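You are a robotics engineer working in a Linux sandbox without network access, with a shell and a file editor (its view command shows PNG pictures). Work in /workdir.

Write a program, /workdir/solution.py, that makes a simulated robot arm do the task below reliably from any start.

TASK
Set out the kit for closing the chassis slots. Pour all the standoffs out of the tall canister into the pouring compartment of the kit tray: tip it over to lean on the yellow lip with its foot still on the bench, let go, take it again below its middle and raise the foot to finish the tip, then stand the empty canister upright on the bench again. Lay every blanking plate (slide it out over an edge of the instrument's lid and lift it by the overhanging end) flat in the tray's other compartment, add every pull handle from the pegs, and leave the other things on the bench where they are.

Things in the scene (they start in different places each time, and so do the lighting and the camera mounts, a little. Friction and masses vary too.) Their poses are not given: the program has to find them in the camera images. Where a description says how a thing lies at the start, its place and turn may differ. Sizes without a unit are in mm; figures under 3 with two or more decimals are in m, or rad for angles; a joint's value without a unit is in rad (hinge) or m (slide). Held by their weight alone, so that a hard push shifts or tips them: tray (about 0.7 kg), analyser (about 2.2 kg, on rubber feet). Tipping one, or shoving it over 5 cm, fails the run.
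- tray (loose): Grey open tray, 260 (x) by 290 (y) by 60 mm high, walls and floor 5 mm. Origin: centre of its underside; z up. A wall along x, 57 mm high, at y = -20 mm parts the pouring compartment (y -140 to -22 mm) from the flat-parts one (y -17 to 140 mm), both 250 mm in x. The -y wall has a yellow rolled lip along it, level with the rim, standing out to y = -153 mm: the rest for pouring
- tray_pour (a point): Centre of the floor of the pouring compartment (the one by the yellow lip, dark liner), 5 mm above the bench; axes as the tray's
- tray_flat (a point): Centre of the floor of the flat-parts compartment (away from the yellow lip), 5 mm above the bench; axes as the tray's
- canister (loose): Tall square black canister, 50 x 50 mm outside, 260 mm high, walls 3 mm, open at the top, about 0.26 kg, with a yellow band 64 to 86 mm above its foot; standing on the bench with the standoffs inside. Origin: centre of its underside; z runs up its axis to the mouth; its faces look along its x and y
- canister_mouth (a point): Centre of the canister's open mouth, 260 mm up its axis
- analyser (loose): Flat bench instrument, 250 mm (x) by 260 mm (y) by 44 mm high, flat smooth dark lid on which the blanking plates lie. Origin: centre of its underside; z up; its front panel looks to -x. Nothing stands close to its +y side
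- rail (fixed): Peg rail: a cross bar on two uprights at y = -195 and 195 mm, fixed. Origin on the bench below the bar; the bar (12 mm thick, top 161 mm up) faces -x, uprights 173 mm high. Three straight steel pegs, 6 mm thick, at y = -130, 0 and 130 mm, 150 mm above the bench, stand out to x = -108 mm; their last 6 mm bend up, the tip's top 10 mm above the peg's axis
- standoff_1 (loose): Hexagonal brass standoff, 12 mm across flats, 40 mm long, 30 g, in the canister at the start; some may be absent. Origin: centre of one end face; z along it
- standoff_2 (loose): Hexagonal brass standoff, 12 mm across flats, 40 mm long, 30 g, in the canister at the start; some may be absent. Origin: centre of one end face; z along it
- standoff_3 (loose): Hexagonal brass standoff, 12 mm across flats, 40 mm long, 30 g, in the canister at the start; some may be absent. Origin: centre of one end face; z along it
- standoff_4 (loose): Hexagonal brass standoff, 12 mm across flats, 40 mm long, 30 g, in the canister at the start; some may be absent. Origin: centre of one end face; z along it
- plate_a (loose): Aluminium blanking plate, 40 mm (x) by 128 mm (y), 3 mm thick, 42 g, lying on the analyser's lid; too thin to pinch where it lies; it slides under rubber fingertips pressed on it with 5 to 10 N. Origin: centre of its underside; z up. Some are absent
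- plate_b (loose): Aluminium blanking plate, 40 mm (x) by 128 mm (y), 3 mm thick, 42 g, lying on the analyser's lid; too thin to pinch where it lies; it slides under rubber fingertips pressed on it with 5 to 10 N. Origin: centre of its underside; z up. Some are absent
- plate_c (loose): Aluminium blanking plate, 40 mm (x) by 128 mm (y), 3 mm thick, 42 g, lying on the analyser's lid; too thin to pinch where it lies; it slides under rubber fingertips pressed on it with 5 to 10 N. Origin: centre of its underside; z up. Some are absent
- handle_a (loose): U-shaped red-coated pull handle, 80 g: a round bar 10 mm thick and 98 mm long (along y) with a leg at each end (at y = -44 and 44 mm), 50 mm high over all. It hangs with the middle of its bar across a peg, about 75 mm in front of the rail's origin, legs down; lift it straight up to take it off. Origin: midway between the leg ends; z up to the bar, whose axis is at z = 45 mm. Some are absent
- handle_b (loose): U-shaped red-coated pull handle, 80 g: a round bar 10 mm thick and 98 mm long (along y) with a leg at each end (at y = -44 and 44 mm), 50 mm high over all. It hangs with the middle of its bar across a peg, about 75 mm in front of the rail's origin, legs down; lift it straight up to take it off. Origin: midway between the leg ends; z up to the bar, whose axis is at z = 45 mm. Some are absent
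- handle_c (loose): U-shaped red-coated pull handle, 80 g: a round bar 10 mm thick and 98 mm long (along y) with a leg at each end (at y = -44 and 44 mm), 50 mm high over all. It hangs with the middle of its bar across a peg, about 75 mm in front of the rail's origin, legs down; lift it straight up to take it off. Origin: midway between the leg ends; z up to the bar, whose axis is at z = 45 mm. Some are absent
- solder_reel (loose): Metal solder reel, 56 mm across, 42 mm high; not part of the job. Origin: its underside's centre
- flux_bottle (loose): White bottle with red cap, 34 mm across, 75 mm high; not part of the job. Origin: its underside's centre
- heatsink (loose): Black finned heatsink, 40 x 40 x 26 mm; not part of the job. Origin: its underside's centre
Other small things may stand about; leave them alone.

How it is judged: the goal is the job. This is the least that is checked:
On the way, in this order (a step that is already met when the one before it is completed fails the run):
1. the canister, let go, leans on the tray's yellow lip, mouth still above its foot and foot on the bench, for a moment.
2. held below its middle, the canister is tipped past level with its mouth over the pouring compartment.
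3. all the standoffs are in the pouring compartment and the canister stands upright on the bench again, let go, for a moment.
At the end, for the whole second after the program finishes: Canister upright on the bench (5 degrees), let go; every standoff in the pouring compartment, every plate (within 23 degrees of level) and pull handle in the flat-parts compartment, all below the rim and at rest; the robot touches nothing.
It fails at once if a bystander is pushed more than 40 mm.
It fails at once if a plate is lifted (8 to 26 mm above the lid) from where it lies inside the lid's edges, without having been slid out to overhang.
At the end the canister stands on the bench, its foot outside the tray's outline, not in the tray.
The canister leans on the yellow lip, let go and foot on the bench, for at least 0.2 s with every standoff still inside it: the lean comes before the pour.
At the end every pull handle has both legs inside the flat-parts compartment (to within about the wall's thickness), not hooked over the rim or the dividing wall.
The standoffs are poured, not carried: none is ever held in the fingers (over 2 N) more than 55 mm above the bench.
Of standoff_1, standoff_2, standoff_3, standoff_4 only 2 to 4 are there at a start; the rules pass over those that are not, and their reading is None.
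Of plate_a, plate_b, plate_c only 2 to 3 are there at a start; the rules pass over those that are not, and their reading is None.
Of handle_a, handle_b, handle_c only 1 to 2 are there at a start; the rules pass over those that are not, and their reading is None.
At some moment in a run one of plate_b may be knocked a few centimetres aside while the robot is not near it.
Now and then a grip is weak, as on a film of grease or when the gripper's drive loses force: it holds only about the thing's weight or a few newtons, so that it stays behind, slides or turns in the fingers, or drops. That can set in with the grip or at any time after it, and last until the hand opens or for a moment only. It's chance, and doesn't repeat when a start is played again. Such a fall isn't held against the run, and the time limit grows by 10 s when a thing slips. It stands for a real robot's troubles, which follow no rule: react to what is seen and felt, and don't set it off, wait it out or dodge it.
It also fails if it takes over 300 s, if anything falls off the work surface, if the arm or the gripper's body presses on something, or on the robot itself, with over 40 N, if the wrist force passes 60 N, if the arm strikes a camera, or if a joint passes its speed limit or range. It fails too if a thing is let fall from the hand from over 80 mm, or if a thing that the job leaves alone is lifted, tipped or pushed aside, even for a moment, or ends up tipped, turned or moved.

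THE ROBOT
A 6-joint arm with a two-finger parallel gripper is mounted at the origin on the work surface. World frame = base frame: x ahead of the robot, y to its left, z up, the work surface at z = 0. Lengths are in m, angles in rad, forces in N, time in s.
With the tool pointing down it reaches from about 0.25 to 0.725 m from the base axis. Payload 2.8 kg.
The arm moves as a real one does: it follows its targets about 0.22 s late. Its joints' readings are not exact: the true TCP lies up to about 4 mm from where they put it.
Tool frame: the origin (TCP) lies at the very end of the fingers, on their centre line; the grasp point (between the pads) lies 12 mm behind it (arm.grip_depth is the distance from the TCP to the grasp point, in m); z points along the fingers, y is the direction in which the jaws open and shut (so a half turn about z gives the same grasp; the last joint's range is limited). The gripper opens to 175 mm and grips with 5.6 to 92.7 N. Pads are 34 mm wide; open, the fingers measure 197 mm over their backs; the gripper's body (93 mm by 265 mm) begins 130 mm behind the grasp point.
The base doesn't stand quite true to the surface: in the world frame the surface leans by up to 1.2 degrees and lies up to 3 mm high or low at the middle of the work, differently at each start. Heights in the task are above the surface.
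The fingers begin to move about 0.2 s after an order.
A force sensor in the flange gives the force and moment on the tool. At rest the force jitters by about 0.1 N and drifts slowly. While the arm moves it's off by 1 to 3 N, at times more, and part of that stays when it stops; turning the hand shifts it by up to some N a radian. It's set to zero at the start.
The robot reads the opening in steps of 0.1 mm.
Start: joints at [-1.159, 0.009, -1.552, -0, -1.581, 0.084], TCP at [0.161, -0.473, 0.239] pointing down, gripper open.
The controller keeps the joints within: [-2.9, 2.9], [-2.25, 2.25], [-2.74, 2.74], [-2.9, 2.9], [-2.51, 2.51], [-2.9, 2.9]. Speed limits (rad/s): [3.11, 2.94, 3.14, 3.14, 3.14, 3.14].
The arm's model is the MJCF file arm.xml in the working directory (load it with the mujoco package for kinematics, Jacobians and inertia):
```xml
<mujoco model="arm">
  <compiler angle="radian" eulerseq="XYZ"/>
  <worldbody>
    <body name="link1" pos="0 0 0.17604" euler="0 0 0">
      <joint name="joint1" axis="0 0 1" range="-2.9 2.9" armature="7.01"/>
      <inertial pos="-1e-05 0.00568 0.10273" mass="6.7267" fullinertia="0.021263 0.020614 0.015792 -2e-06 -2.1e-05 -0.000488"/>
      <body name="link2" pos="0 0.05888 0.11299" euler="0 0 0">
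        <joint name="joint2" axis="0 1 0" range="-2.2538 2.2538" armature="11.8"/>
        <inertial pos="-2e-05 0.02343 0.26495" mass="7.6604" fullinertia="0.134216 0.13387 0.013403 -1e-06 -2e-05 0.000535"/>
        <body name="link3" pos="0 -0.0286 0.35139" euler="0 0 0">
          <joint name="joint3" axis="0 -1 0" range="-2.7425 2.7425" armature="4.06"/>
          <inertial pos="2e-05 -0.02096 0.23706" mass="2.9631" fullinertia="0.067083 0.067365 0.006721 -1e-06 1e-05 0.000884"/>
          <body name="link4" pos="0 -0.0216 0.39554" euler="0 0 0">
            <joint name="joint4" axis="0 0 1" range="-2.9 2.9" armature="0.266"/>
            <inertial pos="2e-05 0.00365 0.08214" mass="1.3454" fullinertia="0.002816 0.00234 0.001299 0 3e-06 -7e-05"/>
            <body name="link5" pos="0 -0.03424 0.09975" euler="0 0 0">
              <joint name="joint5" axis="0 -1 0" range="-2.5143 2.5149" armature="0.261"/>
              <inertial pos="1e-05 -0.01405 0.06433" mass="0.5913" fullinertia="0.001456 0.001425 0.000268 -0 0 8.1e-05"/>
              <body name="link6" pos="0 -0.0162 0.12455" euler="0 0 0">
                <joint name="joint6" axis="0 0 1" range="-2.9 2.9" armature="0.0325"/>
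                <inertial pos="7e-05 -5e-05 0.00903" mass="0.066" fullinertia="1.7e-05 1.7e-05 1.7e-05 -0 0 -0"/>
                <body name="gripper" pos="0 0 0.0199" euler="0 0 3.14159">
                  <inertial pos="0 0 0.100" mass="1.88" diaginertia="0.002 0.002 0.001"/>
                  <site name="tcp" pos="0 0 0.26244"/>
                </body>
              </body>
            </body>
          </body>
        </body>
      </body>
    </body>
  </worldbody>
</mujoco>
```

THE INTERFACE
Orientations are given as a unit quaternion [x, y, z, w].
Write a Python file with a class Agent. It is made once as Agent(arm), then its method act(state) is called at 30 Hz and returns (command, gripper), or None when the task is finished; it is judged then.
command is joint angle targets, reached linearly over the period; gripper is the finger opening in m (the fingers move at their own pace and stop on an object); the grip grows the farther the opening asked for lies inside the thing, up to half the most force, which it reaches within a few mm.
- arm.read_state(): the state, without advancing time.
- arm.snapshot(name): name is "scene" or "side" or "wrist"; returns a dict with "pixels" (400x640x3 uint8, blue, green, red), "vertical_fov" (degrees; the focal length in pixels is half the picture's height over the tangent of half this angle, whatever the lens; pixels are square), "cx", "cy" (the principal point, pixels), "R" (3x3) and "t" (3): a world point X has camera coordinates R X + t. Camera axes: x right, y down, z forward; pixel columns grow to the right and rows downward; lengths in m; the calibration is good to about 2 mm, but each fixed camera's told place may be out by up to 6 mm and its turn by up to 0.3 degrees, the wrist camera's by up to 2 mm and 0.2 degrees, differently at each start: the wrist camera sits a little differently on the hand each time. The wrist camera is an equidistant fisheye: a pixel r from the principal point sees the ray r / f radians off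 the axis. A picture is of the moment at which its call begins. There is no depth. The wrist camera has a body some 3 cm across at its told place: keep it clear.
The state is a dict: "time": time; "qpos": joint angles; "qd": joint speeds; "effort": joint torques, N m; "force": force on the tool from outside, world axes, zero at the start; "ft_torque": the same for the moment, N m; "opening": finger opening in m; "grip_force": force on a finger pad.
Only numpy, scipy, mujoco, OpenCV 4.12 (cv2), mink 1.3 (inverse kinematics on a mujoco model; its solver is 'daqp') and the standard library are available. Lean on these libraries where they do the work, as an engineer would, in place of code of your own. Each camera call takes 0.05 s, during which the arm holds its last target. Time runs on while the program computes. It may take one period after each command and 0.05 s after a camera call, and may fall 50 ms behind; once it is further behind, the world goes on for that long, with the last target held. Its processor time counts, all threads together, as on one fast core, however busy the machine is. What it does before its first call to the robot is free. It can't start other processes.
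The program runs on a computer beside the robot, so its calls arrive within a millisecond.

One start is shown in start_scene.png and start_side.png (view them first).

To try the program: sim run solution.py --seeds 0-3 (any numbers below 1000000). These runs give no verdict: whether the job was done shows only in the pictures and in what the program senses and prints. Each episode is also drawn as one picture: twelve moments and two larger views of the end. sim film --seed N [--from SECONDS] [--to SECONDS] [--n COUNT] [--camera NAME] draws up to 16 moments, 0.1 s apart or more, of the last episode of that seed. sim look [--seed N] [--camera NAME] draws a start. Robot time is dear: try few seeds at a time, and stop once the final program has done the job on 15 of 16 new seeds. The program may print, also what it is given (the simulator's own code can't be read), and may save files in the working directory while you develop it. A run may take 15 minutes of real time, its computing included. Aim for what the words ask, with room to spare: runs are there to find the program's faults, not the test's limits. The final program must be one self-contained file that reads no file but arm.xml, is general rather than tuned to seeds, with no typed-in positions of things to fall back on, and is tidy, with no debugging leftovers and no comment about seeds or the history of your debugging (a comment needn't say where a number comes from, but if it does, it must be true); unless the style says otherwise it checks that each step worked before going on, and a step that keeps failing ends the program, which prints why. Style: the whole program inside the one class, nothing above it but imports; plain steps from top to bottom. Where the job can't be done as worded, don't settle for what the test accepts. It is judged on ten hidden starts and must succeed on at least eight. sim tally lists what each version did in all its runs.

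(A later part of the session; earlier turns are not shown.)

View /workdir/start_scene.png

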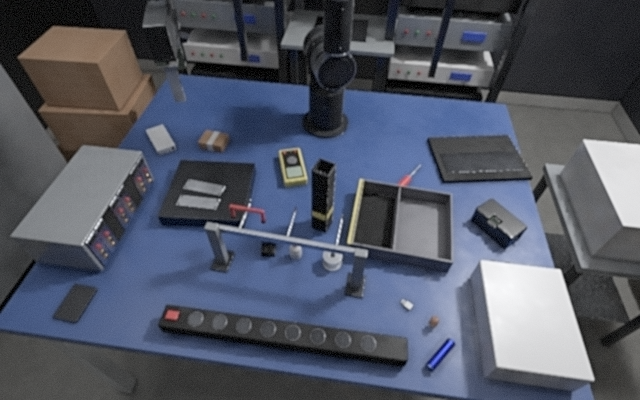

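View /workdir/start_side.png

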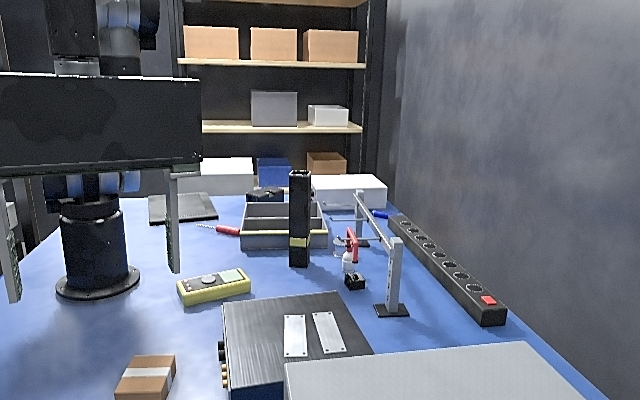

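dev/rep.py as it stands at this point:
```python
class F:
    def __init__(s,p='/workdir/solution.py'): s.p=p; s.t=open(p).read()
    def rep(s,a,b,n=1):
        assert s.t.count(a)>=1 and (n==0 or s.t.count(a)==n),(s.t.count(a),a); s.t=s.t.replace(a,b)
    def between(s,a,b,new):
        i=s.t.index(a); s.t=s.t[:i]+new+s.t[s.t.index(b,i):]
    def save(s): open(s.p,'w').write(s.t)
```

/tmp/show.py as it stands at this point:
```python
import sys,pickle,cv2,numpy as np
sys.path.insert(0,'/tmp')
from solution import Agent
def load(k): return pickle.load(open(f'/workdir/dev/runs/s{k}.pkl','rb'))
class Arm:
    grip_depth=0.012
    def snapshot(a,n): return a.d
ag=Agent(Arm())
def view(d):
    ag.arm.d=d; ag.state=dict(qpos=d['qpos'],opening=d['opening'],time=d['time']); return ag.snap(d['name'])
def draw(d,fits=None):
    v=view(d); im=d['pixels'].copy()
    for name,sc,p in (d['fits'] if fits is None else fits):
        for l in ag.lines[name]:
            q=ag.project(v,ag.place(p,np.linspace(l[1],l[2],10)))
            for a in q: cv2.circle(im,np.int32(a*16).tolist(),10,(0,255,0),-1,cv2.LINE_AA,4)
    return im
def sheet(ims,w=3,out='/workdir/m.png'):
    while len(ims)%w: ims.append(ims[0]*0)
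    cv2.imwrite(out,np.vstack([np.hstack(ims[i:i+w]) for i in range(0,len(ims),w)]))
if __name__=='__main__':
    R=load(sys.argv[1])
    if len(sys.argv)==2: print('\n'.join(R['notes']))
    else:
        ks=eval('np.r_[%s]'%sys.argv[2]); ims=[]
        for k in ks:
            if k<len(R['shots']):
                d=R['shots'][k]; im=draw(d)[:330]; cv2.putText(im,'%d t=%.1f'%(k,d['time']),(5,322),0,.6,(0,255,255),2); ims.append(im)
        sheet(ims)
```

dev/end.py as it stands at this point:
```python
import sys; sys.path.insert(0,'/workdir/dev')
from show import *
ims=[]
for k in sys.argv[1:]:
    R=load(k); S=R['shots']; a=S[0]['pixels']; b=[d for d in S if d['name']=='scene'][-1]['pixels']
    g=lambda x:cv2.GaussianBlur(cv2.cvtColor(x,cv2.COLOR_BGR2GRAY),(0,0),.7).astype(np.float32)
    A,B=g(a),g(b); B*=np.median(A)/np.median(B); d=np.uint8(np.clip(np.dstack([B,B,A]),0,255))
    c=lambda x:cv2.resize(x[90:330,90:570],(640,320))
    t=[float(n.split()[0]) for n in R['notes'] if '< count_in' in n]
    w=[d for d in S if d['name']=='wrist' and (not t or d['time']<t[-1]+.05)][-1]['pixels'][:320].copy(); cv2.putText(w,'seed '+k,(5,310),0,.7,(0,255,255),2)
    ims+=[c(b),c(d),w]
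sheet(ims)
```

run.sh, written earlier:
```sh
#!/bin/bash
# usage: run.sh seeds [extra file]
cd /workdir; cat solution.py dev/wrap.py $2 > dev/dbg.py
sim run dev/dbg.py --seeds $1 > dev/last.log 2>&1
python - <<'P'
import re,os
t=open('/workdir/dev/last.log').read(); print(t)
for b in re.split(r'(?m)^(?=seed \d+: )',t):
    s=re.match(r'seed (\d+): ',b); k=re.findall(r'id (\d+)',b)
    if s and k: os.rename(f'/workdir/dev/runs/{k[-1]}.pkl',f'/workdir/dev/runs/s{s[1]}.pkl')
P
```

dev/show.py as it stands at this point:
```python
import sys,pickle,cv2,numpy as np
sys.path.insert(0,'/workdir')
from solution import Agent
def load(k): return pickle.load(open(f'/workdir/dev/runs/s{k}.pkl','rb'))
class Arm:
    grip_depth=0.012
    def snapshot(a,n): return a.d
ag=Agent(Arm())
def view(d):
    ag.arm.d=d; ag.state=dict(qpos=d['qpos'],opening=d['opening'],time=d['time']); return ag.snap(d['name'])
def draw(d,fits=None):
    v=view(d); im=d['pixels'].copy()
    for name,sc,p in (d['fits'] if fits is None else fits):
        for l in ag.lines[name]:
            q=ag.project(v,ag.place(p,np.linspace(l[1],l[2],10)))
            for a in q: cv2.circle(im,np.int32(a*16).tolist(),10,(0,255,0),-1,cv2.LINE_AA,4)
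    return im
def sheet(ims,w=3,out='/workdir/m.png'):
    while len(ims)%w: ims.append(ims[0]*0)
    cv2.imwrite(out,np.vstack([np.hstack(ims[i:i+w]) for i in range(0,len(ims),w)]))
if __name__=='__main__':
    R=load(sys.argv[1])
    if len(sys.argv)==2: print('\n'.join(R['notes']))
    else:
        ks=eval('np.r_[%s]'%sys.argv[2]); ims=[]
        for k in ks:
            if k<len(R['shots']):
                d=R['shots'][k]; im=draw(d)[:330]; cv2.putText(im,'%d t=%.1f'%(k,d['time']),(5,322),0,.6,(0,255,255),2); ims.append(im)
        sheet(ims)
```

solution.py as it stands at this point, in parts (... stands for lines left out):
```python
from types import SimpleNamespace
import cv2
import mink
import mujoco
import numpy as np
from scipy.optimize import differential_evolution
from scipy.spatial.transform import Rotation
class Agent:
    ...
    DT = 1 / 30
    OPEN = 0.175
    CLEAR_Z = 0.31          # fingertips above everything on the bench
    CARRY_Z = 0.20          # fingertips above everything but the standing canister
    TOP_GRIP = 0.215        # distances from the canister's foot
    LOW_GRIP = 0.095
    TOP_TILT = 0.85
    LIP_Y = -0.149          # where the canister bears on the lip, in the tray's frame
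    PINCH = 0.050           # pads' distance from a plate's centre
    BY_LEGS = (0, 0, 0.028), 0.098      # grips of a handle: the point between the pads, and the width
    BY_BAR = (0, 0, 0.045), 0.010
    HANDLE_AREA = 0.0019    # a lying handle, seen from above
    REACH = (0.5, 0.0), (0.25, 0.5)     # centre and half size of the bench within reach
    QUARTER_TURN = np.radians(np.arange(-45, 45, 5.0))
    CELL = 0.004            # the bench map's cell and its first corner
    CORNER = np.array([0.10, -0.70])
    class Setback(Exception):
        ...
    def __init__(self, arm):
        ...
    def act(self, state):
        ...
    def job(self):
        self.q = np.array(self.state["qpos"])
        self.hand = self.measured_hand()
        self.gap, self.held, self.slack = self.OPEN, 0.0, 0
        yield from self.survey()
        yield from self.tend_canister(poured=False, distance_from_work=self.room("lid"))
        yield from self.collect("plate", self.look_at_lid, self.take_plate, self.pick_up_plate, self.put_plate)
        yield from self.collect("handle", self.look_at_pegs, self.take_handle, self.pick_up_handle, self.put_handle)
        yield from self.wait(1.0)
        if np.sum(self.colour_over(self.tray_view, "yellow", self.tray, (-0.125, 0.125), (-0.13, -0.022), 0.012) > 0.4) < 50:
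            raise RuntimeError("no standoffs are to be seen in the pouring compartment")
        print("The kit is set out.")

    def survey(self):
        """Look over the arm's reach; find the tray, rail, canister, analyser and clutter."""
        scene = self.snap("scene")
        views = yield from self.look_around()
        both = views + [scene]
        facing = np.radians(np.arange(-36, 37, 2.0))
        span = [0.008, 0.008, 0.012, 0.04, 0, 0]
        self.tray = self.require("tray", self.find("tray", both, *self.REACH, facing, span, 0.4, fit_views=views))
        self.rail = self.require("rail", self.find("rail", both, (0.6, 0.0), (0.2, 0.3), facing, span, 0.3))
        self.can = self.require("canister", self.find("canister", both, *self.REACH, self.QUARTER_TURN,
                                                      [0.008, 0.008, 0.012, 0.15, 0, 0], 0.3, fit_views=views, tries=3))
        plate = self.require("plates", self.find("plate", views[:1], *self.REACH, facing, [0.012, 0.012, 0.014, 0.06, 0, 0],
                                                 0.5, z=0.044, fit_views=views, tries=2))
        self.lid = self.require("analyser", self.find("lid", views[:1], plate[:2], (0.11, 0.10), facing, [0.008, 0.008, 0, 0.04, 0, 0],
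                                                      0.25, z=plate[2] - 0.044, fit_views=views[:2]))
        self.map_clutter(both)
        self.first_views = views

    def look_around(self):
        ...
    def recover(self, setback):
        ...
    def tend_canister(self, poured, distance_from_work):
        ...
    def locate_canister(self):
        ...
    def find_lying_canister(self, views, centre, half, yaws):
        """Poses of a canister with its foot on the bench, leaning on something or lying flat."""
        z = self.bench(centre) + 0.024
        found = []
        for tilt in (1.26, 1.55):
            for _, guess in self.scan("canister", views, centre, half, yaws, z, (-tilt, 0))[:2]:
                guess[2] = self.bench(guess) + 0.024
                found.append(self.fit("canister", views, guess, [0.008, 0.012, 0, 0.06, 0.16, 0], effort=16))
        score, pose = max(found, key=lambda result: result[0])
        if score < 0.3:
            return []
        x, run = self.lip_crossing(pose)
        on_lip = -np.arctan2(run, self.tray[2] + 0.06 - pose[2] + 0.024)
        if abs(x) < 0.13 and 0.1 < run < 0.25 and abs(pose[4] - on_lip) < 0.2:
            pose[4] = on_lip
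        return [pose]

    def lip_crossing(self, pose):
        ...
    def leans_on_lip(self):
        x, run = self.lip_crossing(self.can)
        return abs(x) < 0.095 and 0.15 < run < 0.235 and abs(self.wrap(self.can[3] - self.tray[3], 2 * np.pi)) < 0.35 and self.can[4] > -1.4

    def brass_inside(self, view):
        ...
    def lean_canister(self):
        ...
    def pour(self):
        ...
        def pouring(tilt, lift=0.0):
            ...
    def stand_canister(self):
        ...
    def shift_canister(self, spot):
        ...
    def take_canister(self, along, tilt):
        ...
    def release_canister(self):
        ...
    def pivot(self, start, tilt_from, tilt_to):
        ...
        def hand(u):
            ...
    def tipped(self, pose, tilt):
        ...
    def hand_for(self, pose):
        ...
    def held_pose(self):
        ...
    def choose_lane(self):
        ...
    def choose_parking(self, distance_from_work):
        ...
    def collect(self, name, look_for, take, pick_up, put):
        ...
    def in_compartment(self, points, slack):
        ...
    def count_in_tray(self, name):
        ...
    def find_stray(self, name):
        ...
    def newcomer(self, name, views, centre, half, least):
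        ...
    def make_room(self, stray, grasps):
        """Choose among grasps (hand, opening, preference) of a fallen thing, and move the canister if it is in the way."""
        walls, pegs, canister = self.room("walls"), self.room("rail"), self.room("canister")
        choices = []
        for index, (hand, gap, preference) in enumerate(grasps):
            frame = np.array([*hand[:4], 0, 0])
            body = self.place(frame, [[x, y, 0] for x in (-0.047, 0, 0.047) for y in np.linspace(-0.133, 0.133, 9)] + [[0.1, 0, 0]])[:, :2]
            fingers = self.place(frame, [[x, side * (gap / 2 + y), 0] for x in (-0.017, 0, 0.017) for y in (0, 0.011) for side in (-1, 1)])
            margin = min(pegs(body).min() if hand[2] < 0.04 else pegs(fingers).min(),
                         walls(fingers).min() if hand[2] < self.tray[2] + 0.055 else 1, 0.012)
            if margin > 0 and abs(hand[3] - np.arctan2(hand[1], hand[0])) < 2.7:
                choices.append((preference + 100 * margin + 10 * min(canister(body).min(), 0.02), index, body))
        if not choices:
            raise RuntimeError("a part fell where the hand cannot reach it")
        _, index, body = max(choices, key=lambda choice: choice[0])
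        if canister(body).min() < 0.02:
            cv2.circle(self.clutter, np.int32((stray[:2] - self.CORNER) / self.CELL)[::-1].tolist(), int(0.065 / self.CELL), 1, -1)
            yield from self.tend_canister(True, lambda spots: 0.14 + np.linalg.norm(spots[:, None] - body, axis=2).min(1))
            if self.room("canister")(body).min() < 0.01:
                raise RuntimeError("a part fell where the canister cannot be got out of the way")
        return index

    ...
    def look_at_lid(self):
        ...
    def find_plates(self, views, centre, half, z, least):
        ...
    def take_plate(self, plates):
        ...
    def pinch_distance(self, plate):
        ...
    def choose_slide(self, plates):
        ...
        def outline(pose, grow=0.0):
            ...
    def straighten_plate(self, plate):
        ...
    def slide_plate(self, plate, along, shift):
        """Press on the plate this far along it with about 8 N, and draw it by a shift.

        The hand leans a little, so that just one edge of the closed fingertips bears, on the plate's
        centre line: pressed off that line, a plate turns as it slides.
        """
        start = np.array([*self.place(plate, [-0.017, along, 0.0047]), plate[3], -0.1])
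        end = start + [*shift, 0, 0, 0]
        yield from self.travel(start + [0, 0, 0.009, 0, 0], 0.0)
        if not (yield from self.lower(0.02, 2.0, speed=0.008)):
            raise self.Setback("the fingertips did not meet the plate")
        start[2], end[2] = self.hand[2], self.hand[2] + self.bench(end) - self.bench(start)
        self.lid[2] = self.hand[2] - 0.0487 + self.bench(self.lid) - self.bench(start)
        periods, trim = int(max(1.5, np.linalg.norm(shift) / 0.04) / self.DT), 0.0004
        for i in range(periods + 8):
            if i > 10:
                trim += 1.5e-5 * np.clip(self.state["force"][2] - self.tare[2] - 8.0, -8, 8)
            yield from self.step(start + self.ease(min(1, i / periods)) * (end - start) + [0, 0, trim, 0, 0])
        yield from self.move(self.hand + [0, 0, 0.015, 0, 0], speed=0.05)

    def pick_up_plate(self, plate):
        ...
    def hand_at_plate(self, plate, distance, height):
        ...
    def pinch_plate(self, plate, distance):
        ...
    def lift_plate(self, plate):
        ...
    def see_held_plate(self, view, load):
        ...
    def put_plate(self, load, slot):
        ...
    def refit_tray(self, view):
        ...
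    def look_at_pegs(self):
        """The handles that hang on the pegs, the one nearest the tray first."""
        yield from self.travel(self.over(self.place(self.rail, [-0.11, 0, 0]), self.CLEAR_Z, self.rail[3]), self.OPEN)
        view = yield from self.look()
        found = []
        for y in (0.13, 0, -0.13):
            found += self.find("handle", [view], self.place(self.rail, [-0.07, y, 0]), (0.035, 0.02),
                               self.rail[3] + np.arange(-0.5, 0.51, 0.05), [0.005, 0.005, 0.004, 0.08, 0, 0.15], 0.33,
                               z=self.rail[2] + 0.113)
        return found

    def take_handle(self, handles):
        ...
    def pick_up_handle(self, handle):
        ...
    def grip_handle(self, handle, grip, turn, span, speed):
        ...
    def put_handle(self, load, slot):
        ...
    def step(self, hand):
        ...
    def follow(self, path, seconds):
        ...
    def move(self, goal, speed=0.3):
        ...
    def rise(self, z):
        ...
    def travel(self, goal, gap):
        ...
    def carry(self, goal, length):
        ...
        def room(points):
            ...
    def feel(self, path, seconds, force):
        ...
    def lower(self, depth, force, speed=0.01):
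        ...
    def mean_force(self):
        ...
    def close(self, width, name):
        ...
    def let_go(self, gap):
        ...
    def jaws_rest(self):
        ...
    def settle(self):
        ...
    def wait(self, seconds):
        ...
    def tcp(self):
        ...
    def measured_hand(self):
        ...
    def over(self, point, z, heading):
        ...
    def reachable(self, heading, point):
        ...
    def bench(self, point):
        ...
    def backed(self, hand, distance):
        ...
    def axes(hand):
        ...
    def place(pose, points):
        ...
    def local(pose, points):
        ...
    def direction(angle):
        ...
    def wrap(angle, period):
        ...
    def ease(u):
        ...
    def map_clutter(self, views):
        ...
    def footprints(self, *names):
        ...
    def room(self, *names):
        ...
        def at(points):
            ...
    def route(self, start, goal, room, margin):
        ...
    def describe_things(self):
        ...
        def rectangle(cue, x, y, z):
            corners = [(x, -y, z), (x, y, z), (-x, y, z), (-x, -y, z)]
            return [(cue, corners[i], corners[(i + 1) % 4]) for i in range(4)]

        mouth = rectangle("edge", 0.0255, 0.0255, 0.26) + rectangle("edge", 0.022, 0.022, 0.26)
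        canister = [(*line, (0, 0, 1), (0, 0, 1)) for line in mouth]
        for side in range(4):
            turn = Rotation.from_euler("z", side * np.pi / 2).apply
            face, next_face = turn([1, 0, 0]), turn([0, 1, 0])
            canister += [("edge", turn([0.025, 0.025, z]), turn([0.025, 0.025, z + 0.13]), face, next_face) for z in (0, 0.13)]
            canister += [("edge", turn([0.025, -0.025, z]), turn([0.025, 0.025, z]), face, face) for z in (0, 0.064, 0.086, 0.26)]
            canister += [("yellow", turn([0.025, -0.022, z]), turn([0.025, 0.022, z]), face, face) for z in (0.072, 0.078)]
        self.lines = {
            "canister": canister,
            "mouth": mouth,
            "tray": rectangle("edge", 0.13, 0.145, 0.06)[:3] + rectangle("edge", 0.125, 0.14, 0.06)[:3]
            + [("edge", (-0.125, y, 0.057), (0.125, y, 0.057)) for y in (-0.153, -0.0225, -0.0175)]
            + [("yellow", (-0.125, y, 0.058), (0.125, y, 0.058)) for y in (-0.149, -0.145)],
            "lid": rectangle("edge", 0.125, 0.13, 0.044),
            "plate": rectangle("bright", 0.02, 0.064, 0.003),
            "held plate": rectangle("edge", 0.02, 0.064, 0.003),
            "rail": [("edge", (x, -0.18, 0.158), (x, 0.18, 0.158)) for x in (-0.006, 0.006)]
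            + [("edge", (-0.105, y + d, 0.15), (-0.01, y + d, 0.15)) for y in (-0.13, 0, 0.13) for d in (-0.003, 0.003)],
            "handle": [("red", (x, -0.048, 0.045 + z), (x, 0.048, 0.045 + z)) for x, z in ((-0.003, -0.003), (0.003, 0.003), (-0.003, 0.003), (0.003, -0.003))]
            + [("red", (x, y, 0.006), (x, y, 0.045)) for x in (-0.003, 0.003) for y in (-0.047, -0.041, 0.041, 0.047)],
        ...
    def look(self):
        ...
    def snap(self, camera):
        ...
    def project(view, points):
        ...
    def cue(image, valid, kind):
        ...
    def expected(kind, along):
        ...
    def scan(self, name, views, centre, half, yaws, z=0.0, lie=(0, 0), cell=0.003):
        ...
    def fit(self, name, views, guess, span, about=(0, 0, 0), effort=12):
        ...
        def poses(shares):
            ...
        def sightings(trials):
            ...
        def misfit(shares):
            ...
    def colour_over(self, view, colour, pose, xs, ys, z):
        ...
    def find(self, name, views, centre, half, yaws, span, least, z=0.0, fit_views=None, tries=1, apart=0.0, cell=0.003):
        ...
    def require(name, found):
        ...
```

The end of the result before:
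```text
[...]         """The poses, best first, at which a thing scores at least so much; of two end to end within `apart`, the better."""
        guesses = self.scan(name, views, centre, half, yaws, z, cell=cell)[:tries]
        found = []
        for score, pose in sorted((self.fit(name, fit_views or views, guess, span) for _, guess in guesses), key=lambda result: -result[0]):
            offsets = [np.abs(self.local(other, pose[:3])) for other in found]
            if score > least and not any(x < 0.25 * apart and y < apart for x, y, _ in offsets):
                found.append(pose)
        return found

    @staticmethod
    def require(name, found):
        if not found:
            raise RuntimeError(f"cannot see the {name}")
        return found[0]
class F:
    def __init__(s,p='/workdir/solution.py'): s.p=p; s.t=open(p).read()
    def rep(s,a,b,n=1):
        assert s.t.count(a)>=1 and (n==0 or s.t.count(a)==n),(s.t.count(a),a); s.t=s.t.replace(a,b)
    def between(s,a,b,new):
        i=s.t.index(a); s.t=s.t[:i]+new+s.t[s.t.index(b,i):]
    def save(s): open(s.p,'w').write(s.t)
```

```bash
cd /workdir; cat dev/slides.py; cat dev/wrap.py; cat dev/run.sh; cat dev/x_slide.py; ls dev/runs; sim tally | tail -30
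```

```text
import sys,re,pickle,numpy as np
np.set_printoptions(precision=2,suppress=True,linewidth=200)
for k in sys.argv[1:]:
    R=pickle.load(open(f'dev/runs/s{k}.pkl','rb')); L=R['log']; print('seed',k)
    on=(L[:,17]<0.035)&(L[:,18]>1)&(L[:,3]<0.07)&(L[:,2]<-0.1)
    e=np.flatnonzero(np.diff(on.astype(int))); 
    for a,b in zip(e[::2],e[1::2]):
        if b-a<20: continue
        P=lambda sh:[f for f in sh['fits'] if f[0]=='plate' and f[1]>.55]
        pre=[s for s in R['shots'] if s['time']<L[a,0]][-1]; post=[s for s in R['shots'] if s['time']>L[b,0]][0]
        if not P(post) or not P(pre): continue
        p0=min(P(pre),key=lambda f:np.linalg.norm(f[2][:2]-L[a,6:8]))[2]; p1=min(P(post),key=lambda f:np.linalg.norm(f[2][:2]-L[b,6:8]))[2]
        m=L[(a+b)//2:b-5]; M=np.linalg.norm(m[:,14:16].mean(0)-L[a-5,14:16])/0.27
        print(' t%.0f hand'%L[a,0],(L[b,6:8]-L[a,6:8])*1e3,'%.0f deg'%np.degrees(L[b,9]-L[a,9]),' plate',(p1-p0)[:2]*1e3,'%.0f deg'%np.degrees(p1[3]-p0[3]),' N %.1f max %.1f T %.1f mu %.2f'%(2*m[:,18].mean(),2*L[a:b,18].max(),M,M/2/m[:,18].mean()), 'lid z %.1f tray z %.1f'%(R['lid'][2]*1e3,R['tray'][2]*1e3))

import pickle as _pk, os as _os, time as _tm
_Base = Agent
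class Agent(_Base):
    def __init__(s, arm):
        class A:
            grip_depth = arm.grip_depth
            def snapshot(a, n):
                t0=_tm.time(); d = arm.snapshot(n); s.tsnap+=_tm.time()-t0; s.shots.append(dict(d, name=n, T=s.tcp(), time=s.state['time'], opening=s.state['opening'], qpos=s.state['qpos'], fits=[])); return d
        s.shots=[]; s.log=[]; s.notes=[]; s.tsnap=0; s.t0=_tm.time()
        np.set_printoptions(precision=4,suppress=True,linewidth=200)
        super().__init__(A())
        for n in VERB:
            if hasattr(s,n): s._trace(n)
    def note(s,*a):
        s.notes.append('%6.1f '%s.state['time']+' '.join(str(np.round(x,4)) if isinstance(x,(float,np.ndarray,np.floating)) else str(x) for x in a))
    def _trace(s,n):
        f=getattr(s,n)
        def g(*a,**k):
            if n not in QUIET: s.note('>',n)
            r=yield from f(*a,**k)
            if r is not None or n in QUIET: s.note('<',n,'view' if n=='locate_canister' else r,'hand',s.hand,'open %.4f grip %.1f'%(s.state['opening'],s.state['grip_force']))
            return r
        setattr(s,n,g)
    def brass_inside(s,v):
        r=super().brass_inside(v); s.note('brass',r,v.k); return r
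    def colour_over(s,v,c,*a):
        r=super().colour_over(v,c,*a)
        if c=='red': s.note('area',c,v.k,np.sum(r>max(.15,.5*np.percentile(r,99)))*4)
        return r
    def snap(s,c):
        v=super().snap(c); v.k=len(s.shots)-1; return v
    def fit(s,name,views,guess,span,*a,**k):
        r=super().fit(name,views,guess,span,*a,**k)
        s.note('  fit',name,[v.k for v in views],'%.2f'%r[0],r[1],'d',np.round((r[1]-guess)*1e3).astype(int))
        for v in views: s.shots[v.k]['fits'].append((name,r[0],r[1]))
        return r
    def save(s):
        _os.makedirs('dev/runs',exist_ok=True)
        k='%05d'%(abs(s.shots[0]['t'][0]*1e8)%1e5); print('id',k,'wall %.0f snap %.0f n %d'%(_tm.time()-s.t0,s.tsnap,len(s.shots)))
        keep={n:getattr(s,n) for n in ('clutter','tray','lid','rail','can') if hasattr(s,n)}
        _pk.dump(dict(shots=s.shots,log=np.array(s.log),notes=s.notes,**keep),open('dev/runs/%s.pkl'%k,'wb'))
    def act(s,st):
        try: r=super().act(st)
        except Exception:
            import traceback; print(traceback.format_exc()); r=None
        s.log.append([st['time'],*s.hand,*s.measured_hand(),*st['force'],*st['ft_torque'],st['opening'],st['grip_force'],s.gap,*st['qpos']])
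        f=np.array(s.log[-8:])[:,11:14]
        if r is None: s.snap('scene'); s.snap('side'); s.save()
        elif np.abs(f[-1]-f[0]).max()>25 and st['time']>getattr(s,'ts',0)+.3: s.ts=st['time']; s.note('!! force',st['force']); s.save()
        return r
QUIET=['feel','close']
VERB=QUIET+'survey locate_canister lean_canister pour stand_canister shift_canister look_at_lid slide_plate pinch_plate put_plate look_at_pegs take_handle put_handle count_in_tray find_stray pick_up_plate pick_up_handle recover make_room straighten_plate'.split()
#!/bin/bash
# usage: run.sh seeds [extra file]
cd /workdir; cat solution.py dev/wrap.py $2 > dev/dbg.py
sim run dev/dbg.py --seeds $1 > dev/last.log 2>&1
python - <<'P'
import re,os
t=open('/workdir/dev/last.log').read(); print(t)
for b in re.split(r'(?m)^(?=seed \d+: )',t):
    s=re.match(r'seed (\d+): ',b); k=re.findall(r'id (\d+)',b)
    if s and k: os.rename(f'/workdir/dev/runs/{k[-1]}.pkl',f'/workdir/dev/runs/s{s[1]}.pkl')
P
_Dbg=Agent
class Agent(_Dbg):
    def job(s):
        s.q = np.array(s.state["qpos"]); s.hand = s.measured_hand(); s.gap, s.held = s.OPEN, 0.0
        yield from s.survey()
        plates=yield from s.look_at_lid()
        p=max(plates,key=lambda p:p[0]); print(plates)
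        V=[dict(at=.035,gap=0)]*2+[dict(at=.02,gap=0,N=10)]*2+[dict(turn=np.pi/2,tilt=.1,gap=0,at=.015,side=.017)]*2+[dict(at=.035,gap=0,skew=.02)]*2+[dict(at=-.064-.017-.004,gap=0,N=4)]*2
        for o in V:
            y=s.local(s.lid,p[:3])[1]; sg=-1 if y>0.01 else 1
            d=s.direction(s.lid[3]+np.pi/2)*sg*0.065
            d=d+s.direction(s.lid[3])*o.get('skew',0)*sg
            start=np.array([*s.place(p,[o.get('side',0),sg*o.get('at',0),.003]),p[3]-np.pi/2+o.get('turn',0),o.get('tilt',0)]); end=start+[*d,0,0]
            s.gap=o.get('gap',.004)
            yield from s.move(start+[0,0,.012,0,0],speed=.25); yield from s.jaws_rest()
            yield from s.lower(.02,2,speed=.008)
            start[2]=s.hand[2]; end[2]=start[2]+s.bench(end)-s.bench(start); M0=np.array(s.log[-45][14:17]); h0=s.measured_hand()
            n=int(.065/o.get('v',.035)*30); trim=0; rec=[]
            for i in range(n+12):
                if i>10: trim+=1.5e-5*np.clip(s.state['force'][2]-s.tare[2]-o.get('N',8),-8,8)
                yield from s.step(start+s.ease(min(1,i/n))*(end-start)+[0,0,trim,0,0])
                if n*.6<i<n: rec.append([*(s.state['ft_torque']-M0),s.state['grip_force']*2,s.state['force'][2]-s.tare[2]])
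            h1=s.measured_hand(); r=np.mean(rec,0)
            yield from s.move(s.hand+[0,0,.02,0,0],speed=.08); s.gap=.09
            yield from s.move([*s.place(p,[0,.07,.06])+d,p[3]-np.pi/2,0]); v=yield from s.look()
            q=min(s.find_plates([v],p[:2]+d[:2]/2,(.03,.06),s.lid[2]+.044,.5),key=lambda q:np.linalg.norm(q[:2]-p[:2]-d[:2]))
            print(o,'yaw %.1f'%np.degrees(p[3]-s.lid[3]),'hand',np.round((h1-h0)[:2]*1e3,1),'plate',np.round((q-p)[:2]*1e3,1),'rot %.1f'%np.degrees(q[3]-p[3]),'M',r[:3],'N %.1f %.1f mu %.2f'%(r[3],r[4],np.hypot(*r[:2])/.27/r[3])); p=q
s1.pkl
s10.pkl
s11.pkl
s12.pkl
s2.pkl
s20.pkl
s21.pkl
s3.pkl
s4.pkl
s5.pkl
s6.pkl
s7.pkl
s8.pkl
s9.pkl
sx9.pkl
version 1, dev/probe0.py: 1 runs, on seeds 0; peak wrist force 1 N, highest fall 0 mm, largest shift of a thing to be left alone 0 mm
version 2, dev/probe1.py: 12 runs, on seeds 1-12; peak wrist force 2 N, highest fall 0 mm, largest shift of a thing to be left alone 0 mm
version 3, dev/dbg.py: 1 runs, on seeds 5; peak wrist force 29 N, highest fall 26 mm, largest shift of a thing to be left alone 0 mm
version 4, dev/dbg.py: 4 runs, on seeds 4,8-9,12; peak wrist force 44 N, highest fall 40 mm, largest shift of a thing to be left alone 0 mm
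version 5, dev/dbg.py: 1 runs, on seeds 9; peak wrist force 18 N, highest fall 0 mm, largest shift of a thing to be left alone 0 mm
version 6, dev/dbg.py: 1 runs, on seeds 9; peak wrist force 21 N, highest fall 0 mm, largest shift of a thing to be left alone 0 mm
version 7, dev/dbg.py: 4 runs, on seeds 2,8-9,11; peak wrist force 17 N, highest fall 31 mm, largest shift of a thing to be left alone 0 mm
version 8, dev/dbg.py: 4 runs, on seeds 1,3,6-7; peak wrist force 60 N, highest fall 148 mm, largest shift of a thing to be left alone 0 mm
version 9, dev/dbg.py: 4 runs, on seeds 1,3,7,10; peak wrist force 42 N, highest fall 128 mm, largest shift of a thing to be left alone 120 mm
version 10, dev/dbg.py: 4 runs, on seeds 3,10,20-21; peak wrist force 17 N, highest fall 142 mm, largest shift of a thing to be left alone 2 mm
The program as it stands hasn't run.
```

```bash
cd /workdir; cat > /tmp/e.py <<'P'
import sys; sys.path.insert(0,'dev')
from rep import F
f=F()
f.rep('''        if not (yield from self.lower(0.02, 2.0, speed=0.008)):
            raise self.Setback("the fingertips did not meet the plate")''','''        if not (yield from self.lower(0.02, 2.5, speed=0.008)):
            raise self.Setback("the fingertips did not meet the plate")''')
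f.rep('''        self.lid[2] = self.hand[2] - 0.0487 + self.bench(self.lid) - self.bench(start)
''','')
f.rep('''end - start) + [0, 0, trim, 0, 0])
''','''end - start) + [0, 0, trim, 0, 0])
        if self.state["grip_force"] > 1.5:      # the fingertips bear on the plate: that gives the lid's height
            self.lid[2] += self.hand[2] - 0.0483 - self.bench(end)
''')
f.between('''        both = views + [scene]
''','''        self.map_clutter(both)''','''        both = views + [scene]
        facing = np.radians(np.arange(-36, 37, 2.0))
        span = [0.008, 0.008, 0.012, 0.04, 0, 0]
        self.tray = self.require("tray", self.find("tray", both, *self.REACH, facing, span, 0.4, fit_views=views))
        self.rail = self.require("rail", self.find("rail", both, (0.6, 0.0), (0.2, 0.3), facing, span, 0.3))
        span = [0.008, 0.008, 0.012, 0.15, 0, 0]
        found = self.find("canister", both, *self.REACH, self.QUARTER_TURN, span, 0.25, fit_views=views, tries=3)
        self.can = self.require("canister", found)
        span = [0.012, 0.012, 0.014, 0.06, 0, 0]
        found = self.find("plate", views[:1], *self.REACH, facing, span, 0.45, z=0.044, fit_views=views, tries=2)
        plate = self.require("plates", found)
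        span = [0.008, 0.008, 0, 0.04, 0, 0]
        found = self.find("lid", views[:1], plate[:2], (0.11, 0.10), facing, span, 0.25, z=plate[2] - 0.044, fit_views=views[:2])
        self.lid = self.require("analyser", found)
''')
f.rep('0.08, 0, 0.15], 0.33,','0.08, 0, 0.15], 0.29,')
f.rep('''        return abs(x) < 0.095 and 0.15 < run < 0.235 and abs(self.wrap(self.can[3] - self.tray[3], 2 * np.pi)) < 0.35 and self.can[4] > -1.4
''','''        skew = self.wrap(self.can[3] - self.tray[3], 2 * np.pi)
        return abs(x) < 0.095 and 0.15 < run < 0.235 and abs(skew) < 0.35 and self.can[4] > -1.4
''')
f.rep('''        if np.sum(self.colour_over(self.tray_view, "yellow", self.tray, (-0.125, 0.125), (-0.13, -0.022), 0.012) > 0.4) < 50:
''','''        brass = self.colour_over(self.tray_view, "yellow", self.tray, (-0.125, 0.125), (-0.13, -0.022), 0.012)
        if np.sum(brass > 0.4) < 50:
''')
f.rep('''0.045 + z)) for x, z in ((-0.003, -0.003), (0.003, 0.003), (-0.003, 0.003), (0.003, -0.003))]''','''0.045 + z))
                       for x in (-0.003, 0.003) for z in (-0.003, 0.003)]''')
f.save()
P
python /tmp/e.py; awk 'length>132{print FNR": "length": "$0}' solution.py
python - <<'P'
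import pickle,numpy as np
for k in (20,21,10,11,2):
    R=pickle.load(open(f'/workdir/dev/runs/s{k}.pkl','rb')); L=R['log']
    on=(L[:,17]<0.035)&(L[:,18]>1)&(L[:,3]<0.07)&(L[:,2]<-0.1)
    e=np.flatnonzero(np.diff(on.astype(int)))
    for a,b in zip(e[::2],e[1::2]):
        if b-a<20: continue
        print(k,L[a,0].round(),'cmd z',(L[a:b:8,3]*1e3).round(1),'grip',L[a:b:8,18].round(1))
P
```

```text
158: 135:                 found = (self.find("canister", views, *self.REACH, self.QUARTER_TURN, [0.008, 0.008, 0.012, 0.15, 0, 0], 0.35, tries=3)
371: 133:         yield from self.travel(self.over(self.place(self.tray, [-0.02, 0.01, 0]), self.CARRY_Z, self.tray[3] - np.pi / 2), self.OPEN)
417: 139:             body = self.place(frame, [[x, y, 0] for x in (-0.047, 0, 0.047) for y in np.linspace(-0.133, 0.133, 9)] + [[0.1, 0, 0]])[:, :2]
418: 139:             fingers = self.place(frame, [[x, side * (gap / 2 + y), 0] for x in (-0.017, 0, 0.017) for y in (0, 0.011) for side in (-1, 1)])
539: 137:         grasps = [(self.hand_at_plate(pose, distance, 0), 0.054, pose[4] + distance - 0.01 * abs(pose[3])) for pose, distance in options]
595: 133:         yield from self.carry(np.array([*self.place(self.tray, [x, 0.11, 0])[:2], self.CARRY_Z, self.tray[3] - np.pi / 2, 0]), 0.114)
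655: 137:         top = max(self.place(handle, [[0, y, z] for y in (-0.044, 0.044) for z in (0, 0.045)])[:, 2].max() + 0.012, self.tray[2] + 0.065)
864: 134:         known = cv2.dilate(self.footprints("tray", "lid"), np.ones((7, 7))) | cv2.dilate(self.footprints("canister"), np.ones((9, 9)))
1096: 140:         for score, pose in sorted((self.fit(name, fit_views or views, guess, span) for _, guess in guesses), key=lambda result: -result[0]):
20 70.0 cmd z [52.5 54.8 54.8 54.9 54.8 54.5 54.2 54.  53.8 53.6 53.6 53.5] grip [0.4 4.5 4.2 5.1 4.  3.7 3.9 4.  4.1 4.2 4.2 4.2]
20 100.0 cmd z [53.6 55.8 55.8 56.  56.1 55.8 55.6 55.4 55.2 55.  54.9 54.8 63.6] grip [0.  3.9 3.7 5.3 4.1 3.6 3.5 3.5 3.5 3.7 3.8 3.9 2.9]
20 128.0 cmd z [54.5 56.8 56.8 57.  57.2 57.  56.8 56.6 56.3 56.1 55.9 55.8 55.8 62.1] grip [0.7 3.5 3.5 5.9 4.6 3.7 3.7 3.7 3.8 3.8 3.9 4.  4.  3.7]
21 69.0 cmd z [56.3 58.6 58.5 58.6 58.6 58.4 58.2 58.  57.9 57.8 57.9] grip [0.4 4.4 4.1 5.1 4.3 3.9 4.  4.1 4.1 4.1 4.1]
21 98.0 cmd z [56.6 58.9 58.8 59.1 59.2 59.1 59.  58.8 58.6 58.4 58.2 58.  57.8 57.7
 57.5 57.4 57.4 57.4 59.3] grip [0.2 3.6 3.6 5.5 4.5 4.  3.6 3.6 3.7 3.7 3.8 3.8 3.9 3.9 3.9 4.  4.  4.
 4. ]
21 128.0 cmd z [54.5 56.8 56.8 57.2 57.4 57.3 57.1 56.9 56.8 56.6 56.5 56.3 56.2 56.2
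 56.2 62.4] grip [0.2 3.3 3.3 5.7 4.7 4.  3.8 3.9 3.9 3.9 3.8 3.9 3.9 4.  3.9 3.5]
10 70.0 cmd z [50.2 52.2 52.3 52.7 53.  53.1 53.1 53.  52.9] grip [0.1 4.2 5.6 5.3 4.2 3.5 3.4 3.6 3.9]
10 88.0 cmd z [49.4 51.7 51.7 52.1 52.3 52.4 52.4 52.4 52.5 52.5 52.5 52.5] grip [0.9 3.9 3.8 5.5 4.5 3.9 3.9 4.1 4.1 4.1 4.1 4.2]
11 67.0 cmd z [47.3 49.3 49.3 49.5 49.5 49.4 49.3 49.3 55.5] grip [0.  5.2 4.9 5.5 4.5 4.1 4.1 4.1 3.8]
11 92.0 cmd z [47.1 48.7 49.1 49.2 49.2 49.  48.8 48.6 48.5 48.4 48.5] grip [0.  6.  5.9 5.1 4.3 4.  4.1 4.2 4.3 4.2 4.2]
11 117.0 cmd z [48.5 50.8 50.8 51.1 51.2 51.1 51.  50.9 50.7 50.6 50.5 50.4 50.3 50.4
 52.2] grip [0.9 4.5 4.4 6.  4.8 4.3 4.3 4.3 4.3 4.3 4.4 4.4 4.4 4.4 4.3]
2 68.0 cmd z [43.  45.  45.1 45.5 45.7 45.9 46.1 46.2 46.3 46.4 46.4 46.5] grip [0.  4.5 4.5 5.1 4.5 4.1 3.9 3.9 4.  3.9 3.9 3.8]
2 93.0 cmd z [43.7 45.9 46.  46.4 46.8 47.  47.2 47.4 47.5 47.6 47.7 47.6 51.5] grip [0.3 3.8 3.8 5.6 4.7 4.3 4.1 4.  4.  4.  4.1 4.  4.1]
```

```bash
cd /workdir; cat > /tmp/e.py <<'P'
import sys; sys.path.insert(0,'dev')
from rep import F
f=F()
f.rep('self.hand[2] - 0.0483','self.hand[2] - 0.049')
f.rep('''                found = (self.find("canister", views, *self.REACH, self.QUARTER_TURN, [0.008, 0.008, 0.012, 0.15, 0, 0], 0.35, tries=3)
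''','''                span = [0.008, 0.008, 0.012, 0.15, 0, 0]
                found = (self.find("canister", views, *self.REACH, self.QUARTER_TURN, span, 0.35, tries=3)
''')
f.rep('''        yield from self.travel(self.over(self.place(self.tray, [-0.02, 0.01, 0]), self.CARRY_Z, self.tray[3] - np.pi / 2), self.OPEN)
''','''        middle = self.place(self.tray, [-0.02, 0.01, 0])
        yield from self.travel(self.over(middle, self.CARRY_Z, self.tray[3] - np.pi / 2), self.OPEN)
''')
f.between('''            body = self.place(frame, [[x, y, 0] for x in (-0.047''','''            margin = min(pegs(body)''','''            body = [[x, y, 0] for x in (-0.047, 0, 0.047) for y in np.linspace(-0.133, 0.133, 9)] + [[0.1, 0, 0]]
            fingers = [[x, side * (gap / 2 + y), 0] for x in (-0.017, 0, 0.017) for y in (0, 0.011) for side in (-1, 1)]
            body, fingers = self.place(frame, body)[:, :2], self.place(frame, fingers)
''')
f.rep('''0.054, pose[4] + distance - 0.01 * abs(pose[3])) for pose, distance in options]''','''0.054, pose[4] + distance - 0.01 * abs(pose[3]))
                  for pose, distance in options]''')
f.rep('''        yield from self.carry(np.array([*self.place(self.tray, [x, 0.11, 0])[:2], self.CARRY_Z, self.tray[3] - np.pi / 2, 0]), 0.114)
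''','''        above = np.array([*self.place(self.tray, [x, 0.11, 0])[:2], self.CARRY_Z, self.tray[3] - np.pi / 2, 0])
        yield from self.carry(above, 0.114)
''')
f.rep('''        top = max(self.place(handle, [[0, y, z] for y in (-0.044, 0.044) for z in (0, 0.045)])[:, 2].max() + 0.012, self.tray[2] + 0.065)
''','''        corners = self.place(handle, [[0, y, z] for y in (-0.044, 0.044) for z in (0, 0.045)])
        top = max(corners[:, 2].max() + 0.012, self.tray[2] + 0.065)
''')
f.rep('''        known = cv2.dilate(self.footprints("tray", "lid"), np.ones((7, 7))) | cv2.dilate(self.footprints("canister"), np.ones((9, 9)))
''','''        known = cv2.dilate(self.footprints("tray", "lid"), np.ones((7, 7)))
        known |= cv2.dilate(self.footprints("canister"), np.ones((9, 9)))
''')
f.rep('''        found = []
        for score, pose in sorted((self.fit(name, fit_views or views, guess, span) for _, guess in guesses), key=lambda result: -result[0]):
''','''        fits, found = [self.fit(name, fit_views or views, guess, span) for _, guess in guesses], []
        for score, pose in sorted(fits, key=lambda result: -result[0]):
''')
f.save()
P
python /tmp/e.py; awk 'length>132{print FNR": "length": "$0}' solution.py; python -m pyflakes solution.py 2>&1 | head
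cat > dev/x_twist.py <<'P'
_Dbg=Agent
class Agent(_Dbg):
    def look_at_lid(s):
        r=yield from super().look_at_lid()
        if not getattr(s,'tw',0):
            s.tw=1
            p=min(r,key=lambda p:s.local(s.lid,p[:3])[0])
            x=s.local(s.lid,p[:3])[0]
            sg=-1 if x>-0.06 else 1
            yield from s.slide_plate(p,0.05,sg*0.055*s.direction(s.lid[3])[:2])
            r=yield from super().look_at_lid()
            print('skews',[round(float(q[3]-s.lid[3]),2) for q in r])
        return r
P
dev/run.sh 30-31 dev/x_twist.py
```

```text
seed 30: ran (154.54 s, 3.46 s of it while the program computed)
  peaks (forces smoothed over 0.04 s; joint_speed as a share of its limit): {'wrist_N': 14.57, 'joint_speed': 0.73}
  printed:
    skews [0.41, -0.19]
    The kit is set out.
    id 18609 wall 495 snap 28 n 27
seed 31: ran (190.87 s, 3.77 s of it while the program computed)
  peaks (forces smoothed over 0.04 s; joint_speed as a share of its limit): {'wrist_N': 20.43, 'joint_speed': 0.73}
  printed:
    skews [-0.53, -0.03]
    88 s: the load slipped out of the fingers
    The kit is set out.
    id 91077 wall 665 snap 31 n 34
seed 30 drawn, picture: /workdir/pics/film_38_30.png
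seed 31 drawn, picture: /workdir/pics/film_38_31.png
2 run
```

```bash
cd /workdir; python dev/show.py 31 | grep -v "fit" | sed -n '20,90p'; python dev/slides.py 30 31; python dev/end.py 30 31
```

View /workdir/m.png

```text
  51.6 < locate_canister view hand [ 0.4961 -0.1663  0.31    1.5684  0.    ] open 0.1200 grip 0.0
  51.6 brass False 7
  51.6 > shift_canister
  54.8 < close None hand [ 0.4924 -0.0758  0.2095  1.5618  0.85  ] open 0.0499 grip 31.1
  59.0 < feel True hand [0.4324 0.0642 0.2108 1.558  0.85  ] open 0.0499 grip 46.3
  60.4 > locate_canister
  62.3 < locate_canister view hand [ 0.4313 -0.0275  0.31    1.558   0.    ] open 0.1200 grip 0.0
  62.3 brass False 8
  62.3 > look_at_lid
  64.9 > slide_plate
  69.7 < feel True hand [ 0.2876 -0.2421  0.0451  0.0592 -0.1   ] open 0.0004 grip 5.2
  73.8 < look_at_lid [array([ 0.3301, -0.2829,  0.0423, -0.4515,  0.    ,  0.    ]), array([ 0.4366, -0.2853,  0.0423,  0.0453,  0.    ,  0.    ])] hand [ 0.2654 -0.2788  0.2     0.0772  0.    ] open 0.1750 grip 0.0
  73.8 > slide_plate
  77.7 < feel True hand [ 0.4192 -0.2781  0.048   0.0453 -0.1   ] open 0.0004 grip 4.5
  84.2 > pinch_plate
  86.6 < feel False hand [ 0.4223 -0.1201  0.0341 -1.5316  0.    ] open 0.0539 grip 0.0
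  87.3 < close None hand [ 0.4223 -0.1201  0.0341 -1.5316  0.    ] open 0.0395 grip 25.9
  88.2 > recover
  89.7 > look_at_lid
  92.0 < look_at_lid [array([ 0.3301, -0.2827,  0.0431, -0.4441,  0.    ,  0.    ]), array([ 0.4254, -0.1711,  0.0431,  0.0556,  0.    ,  0.    ])] hand [ 0.2674 -0.2787  0.2     0.0749  0.    ] open 0.1750 grip 0.0
  94.9 > pinch_plate
  97.3 < feel False hand [ 0.4183 -0.1201  0.0341 -1.5184  0.    ] open 0.0539 grip 0.0
  98.0 < close None hand [ 0.4183 -0.1201  0.0341 -1.5184  0.    ] open 0.0393 grip 46.3
  99.5 < pinch_plate [ 0.0503 -0.0007  0.0107  1.5818 -0.0172  0.    ] hand [ 0.4183 -0.1201  0.2    -1.5184  0.    ] open 0.0393 grip 46.3
  99.5 > put_plate
 105.7 < feel True hand [ 0.3874  0.3789  0.0083 -1.5865  0.    ] open 0.0393 grip 55.1
 108.6 > count_in_tray
 109.8 < count_in_tray 1 hand [ 0.4471  0.3601  0.2    -1.5865  0.    ] open 0.1750 grip 0.0
 109.8 > look_at_lid
 113.2 < look_at_lid [array([ 0.3301, -0.2829,  0.0431, -0.4462,  0.    ,  0.    ])] hand [ 0.2644 -0.2786  0.2     0.0727  0.    ] open 0.1750 grip 0.0
 113.2 > straighten_plate
 113.2 > slide_plate
 117.6 < feel True hand [ 0.2953 -0.3161  0.0451 -0.4462 -0.1   ] open 0.0004 grip 4.4
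 119.7 > look_at_lid
 121.7 < look_at_lid [array([ 0.3285, -0.3261,  0.0417, -0.3213,  0.    ,  0.    ])] hand [ 0.2675 -0.2782  0.2     0.0732  0.    ] open 0.1750 grip 0.0
 121.7 > slide_plate
 125.9 < feel True hand [ 0.3149 -0.3131  0.0455 -0.3213 -0.1   ] open 0.0004 grip 5.1
 133.5 > pinch_plate
 136.1 < feel False hand [ 0.3263 -0.1189  0.0314 -1.7704  0.    ] open 0.0539 grip 0.0
 136.8 < close None hand [ 0.3263 -0.1189  0.0314 -1.7704  0.    ] open 0.0393 grip 46.3
 138.3 < pinch_plate [ 0.0507 -0.0007  0.0118  1.5851 -0.0175  0.    ] hand [ 0.3263 -0.1189  0.2    -1.7704  0.    ] open 0.0393 grip 46.3
 138.3 > put_plate
 144.1 < feel True hand [ 0.4417  0.378   0.0096 -1.603   0.    ] open 0.0393 grip 53.6
 147.0 > count_in_tray
 148.1 < count_in_tray 2 hand [ 0.4511  0.36    0.2    -1.603   0.    ] open 0.1750 grip 0.0
 148.1 > look_at_lid
 151.6 < look_at_lid [] hand [ 0.2676 -0.2782  0.2     0.0732  0.    ] open 0.1750 grip 0.0
 151.6 > look_at_pegs
 153.8 < look_at_pegs [array([ 0.6257,  0.0439,  0.1208, -0.1486,  0.    , -0.0534]), array([ 0.5865, -0.2133,  0.1168, -0.1418,  0.    , -0.0834])] hand [ 0.4882 -0.0662  0.31   -0.1398  0.    ] open 0.1750 grip 0.0
 153.8 > take_handle
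 159.0 < feel False hand [ 0.622   0.0472  0.1408 -0.1262  0.    ] open 0.1161 grip 0.0
 159.7 < close None hand [ 0.622   0.0472  0.1408 -0.1262  0.    ] open 0.0970 grip 46.3
 160.6 < take_handle (((0, 0, 0.028), 0.098), True) hand [ 0.622   0.0472  0.2258 -0.1262  0.    ] open 0.0970 grip 46.3
 160.6 > put_handle
 165.5 < feel True hand [ 0.4889  0.2908  0.0344 -1.603   0.33  ] open 0.0970 grip 46.3
 167.2 > count_in_tray
 168.7 area red 27 2124
 168.7 < count_in_tray 1 hand [ 0.4511  0.36    0.2    -1.603   0.    ] open 0.1750 grip 0.0
 168.7 > look_at_pegs
 171.3 < look_at_pegs [array([ 0.587 , -0.213 ,  0.1168, -0.1422,  0.    , -0.0935])] hand [ 0.4882 -0.0662  0.31   -0.1398  0.    ] open 0.1750 grip 0.0
 171.3 > take_handle
 176.6 < feel False hand [ 0.584  -0.2102  0.1367 -0.1318  0.    ] open 0.1161 grip 0.0
 177.3 < close None hand [ 0.584  -0.2102  0.1367 -0.1318  0.    ] open 0.0970 grip 46.3
 178.2 < take_handle (((0, 0, 0.028), 0.098), True) hand [ 0.584  -0.2102  0.2217 -0.1318  0.    ] open 0.0970 grip 46.3
 178.2 > put_handle
 182.7 < feel True hand [ 0.4907  0.3468  0.0404 -1.603   0.33  ] open 0.0970 grip 46.3
 184.3 > count_in_tray
 185.7 area red 30 4296
 185.7 < count_in_tray 2 hand [ 0.4511  0.36    0.2    -1.603   0.    ] open 0.1750 grip 0.0
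 185.7 > look_at_pegs
 188.4 < look_at_pegs [] hand [ 0.4882 -0.0662  0.31   -0.1398  0.    ] open 0.1750 grip 0.0
seed 30
 t69 hand [-52.64   4.29] 0 deg  plate [-21.27   8.13] 31 deg  N 5.8 max 13.8 T 2.8 mu 0.48 lid z 4.9 tray z -1.2
 t77 hand [ 4.96 97.84] 0 deg  plate [ 5.35 97.46] -0 deg  N 7.3 max 11.3 T 4.0 mu 0.55 lid z 4.9 tray z -1.2
 t106 hand [-38.38 119.37] 0 deg  plate [-38.18 118.78] -0 deg  N 7.1 max 13.8 T 3.6 mu 0.51 lid z 4.9 tray z -1.2
seed 31
 t69 hand [51.48  3.05] 0 deg  plate [22.6   8.14] -29 deg  N 9.4 max 19.1 T 5.0 mu 0.53 lid z -3.6 tray z 2.0
 t77 hand [ -8.93 114.13] 0 deg  plate [-12.34 115.24] -0 deg  N 7.6 max 12.3 T 3.6 mu 0.47 lid z -3.6 tray z 2.0
 t117 hand [  3.42 -45.57] -0 deg  plate [ -1.58 -43.19] 7 deg  N 8.1 max 14.6 T 4.0 mu 0.49 lid z -3.6 tray z 2.0
 t126 hand [-10.64 157.71] 0 deg  plate [-12.14 158.21] 7 deg  N 7.5 max 12.9 T 3.4 mu 0.46 lid z -3.6 tray z 2.0
```

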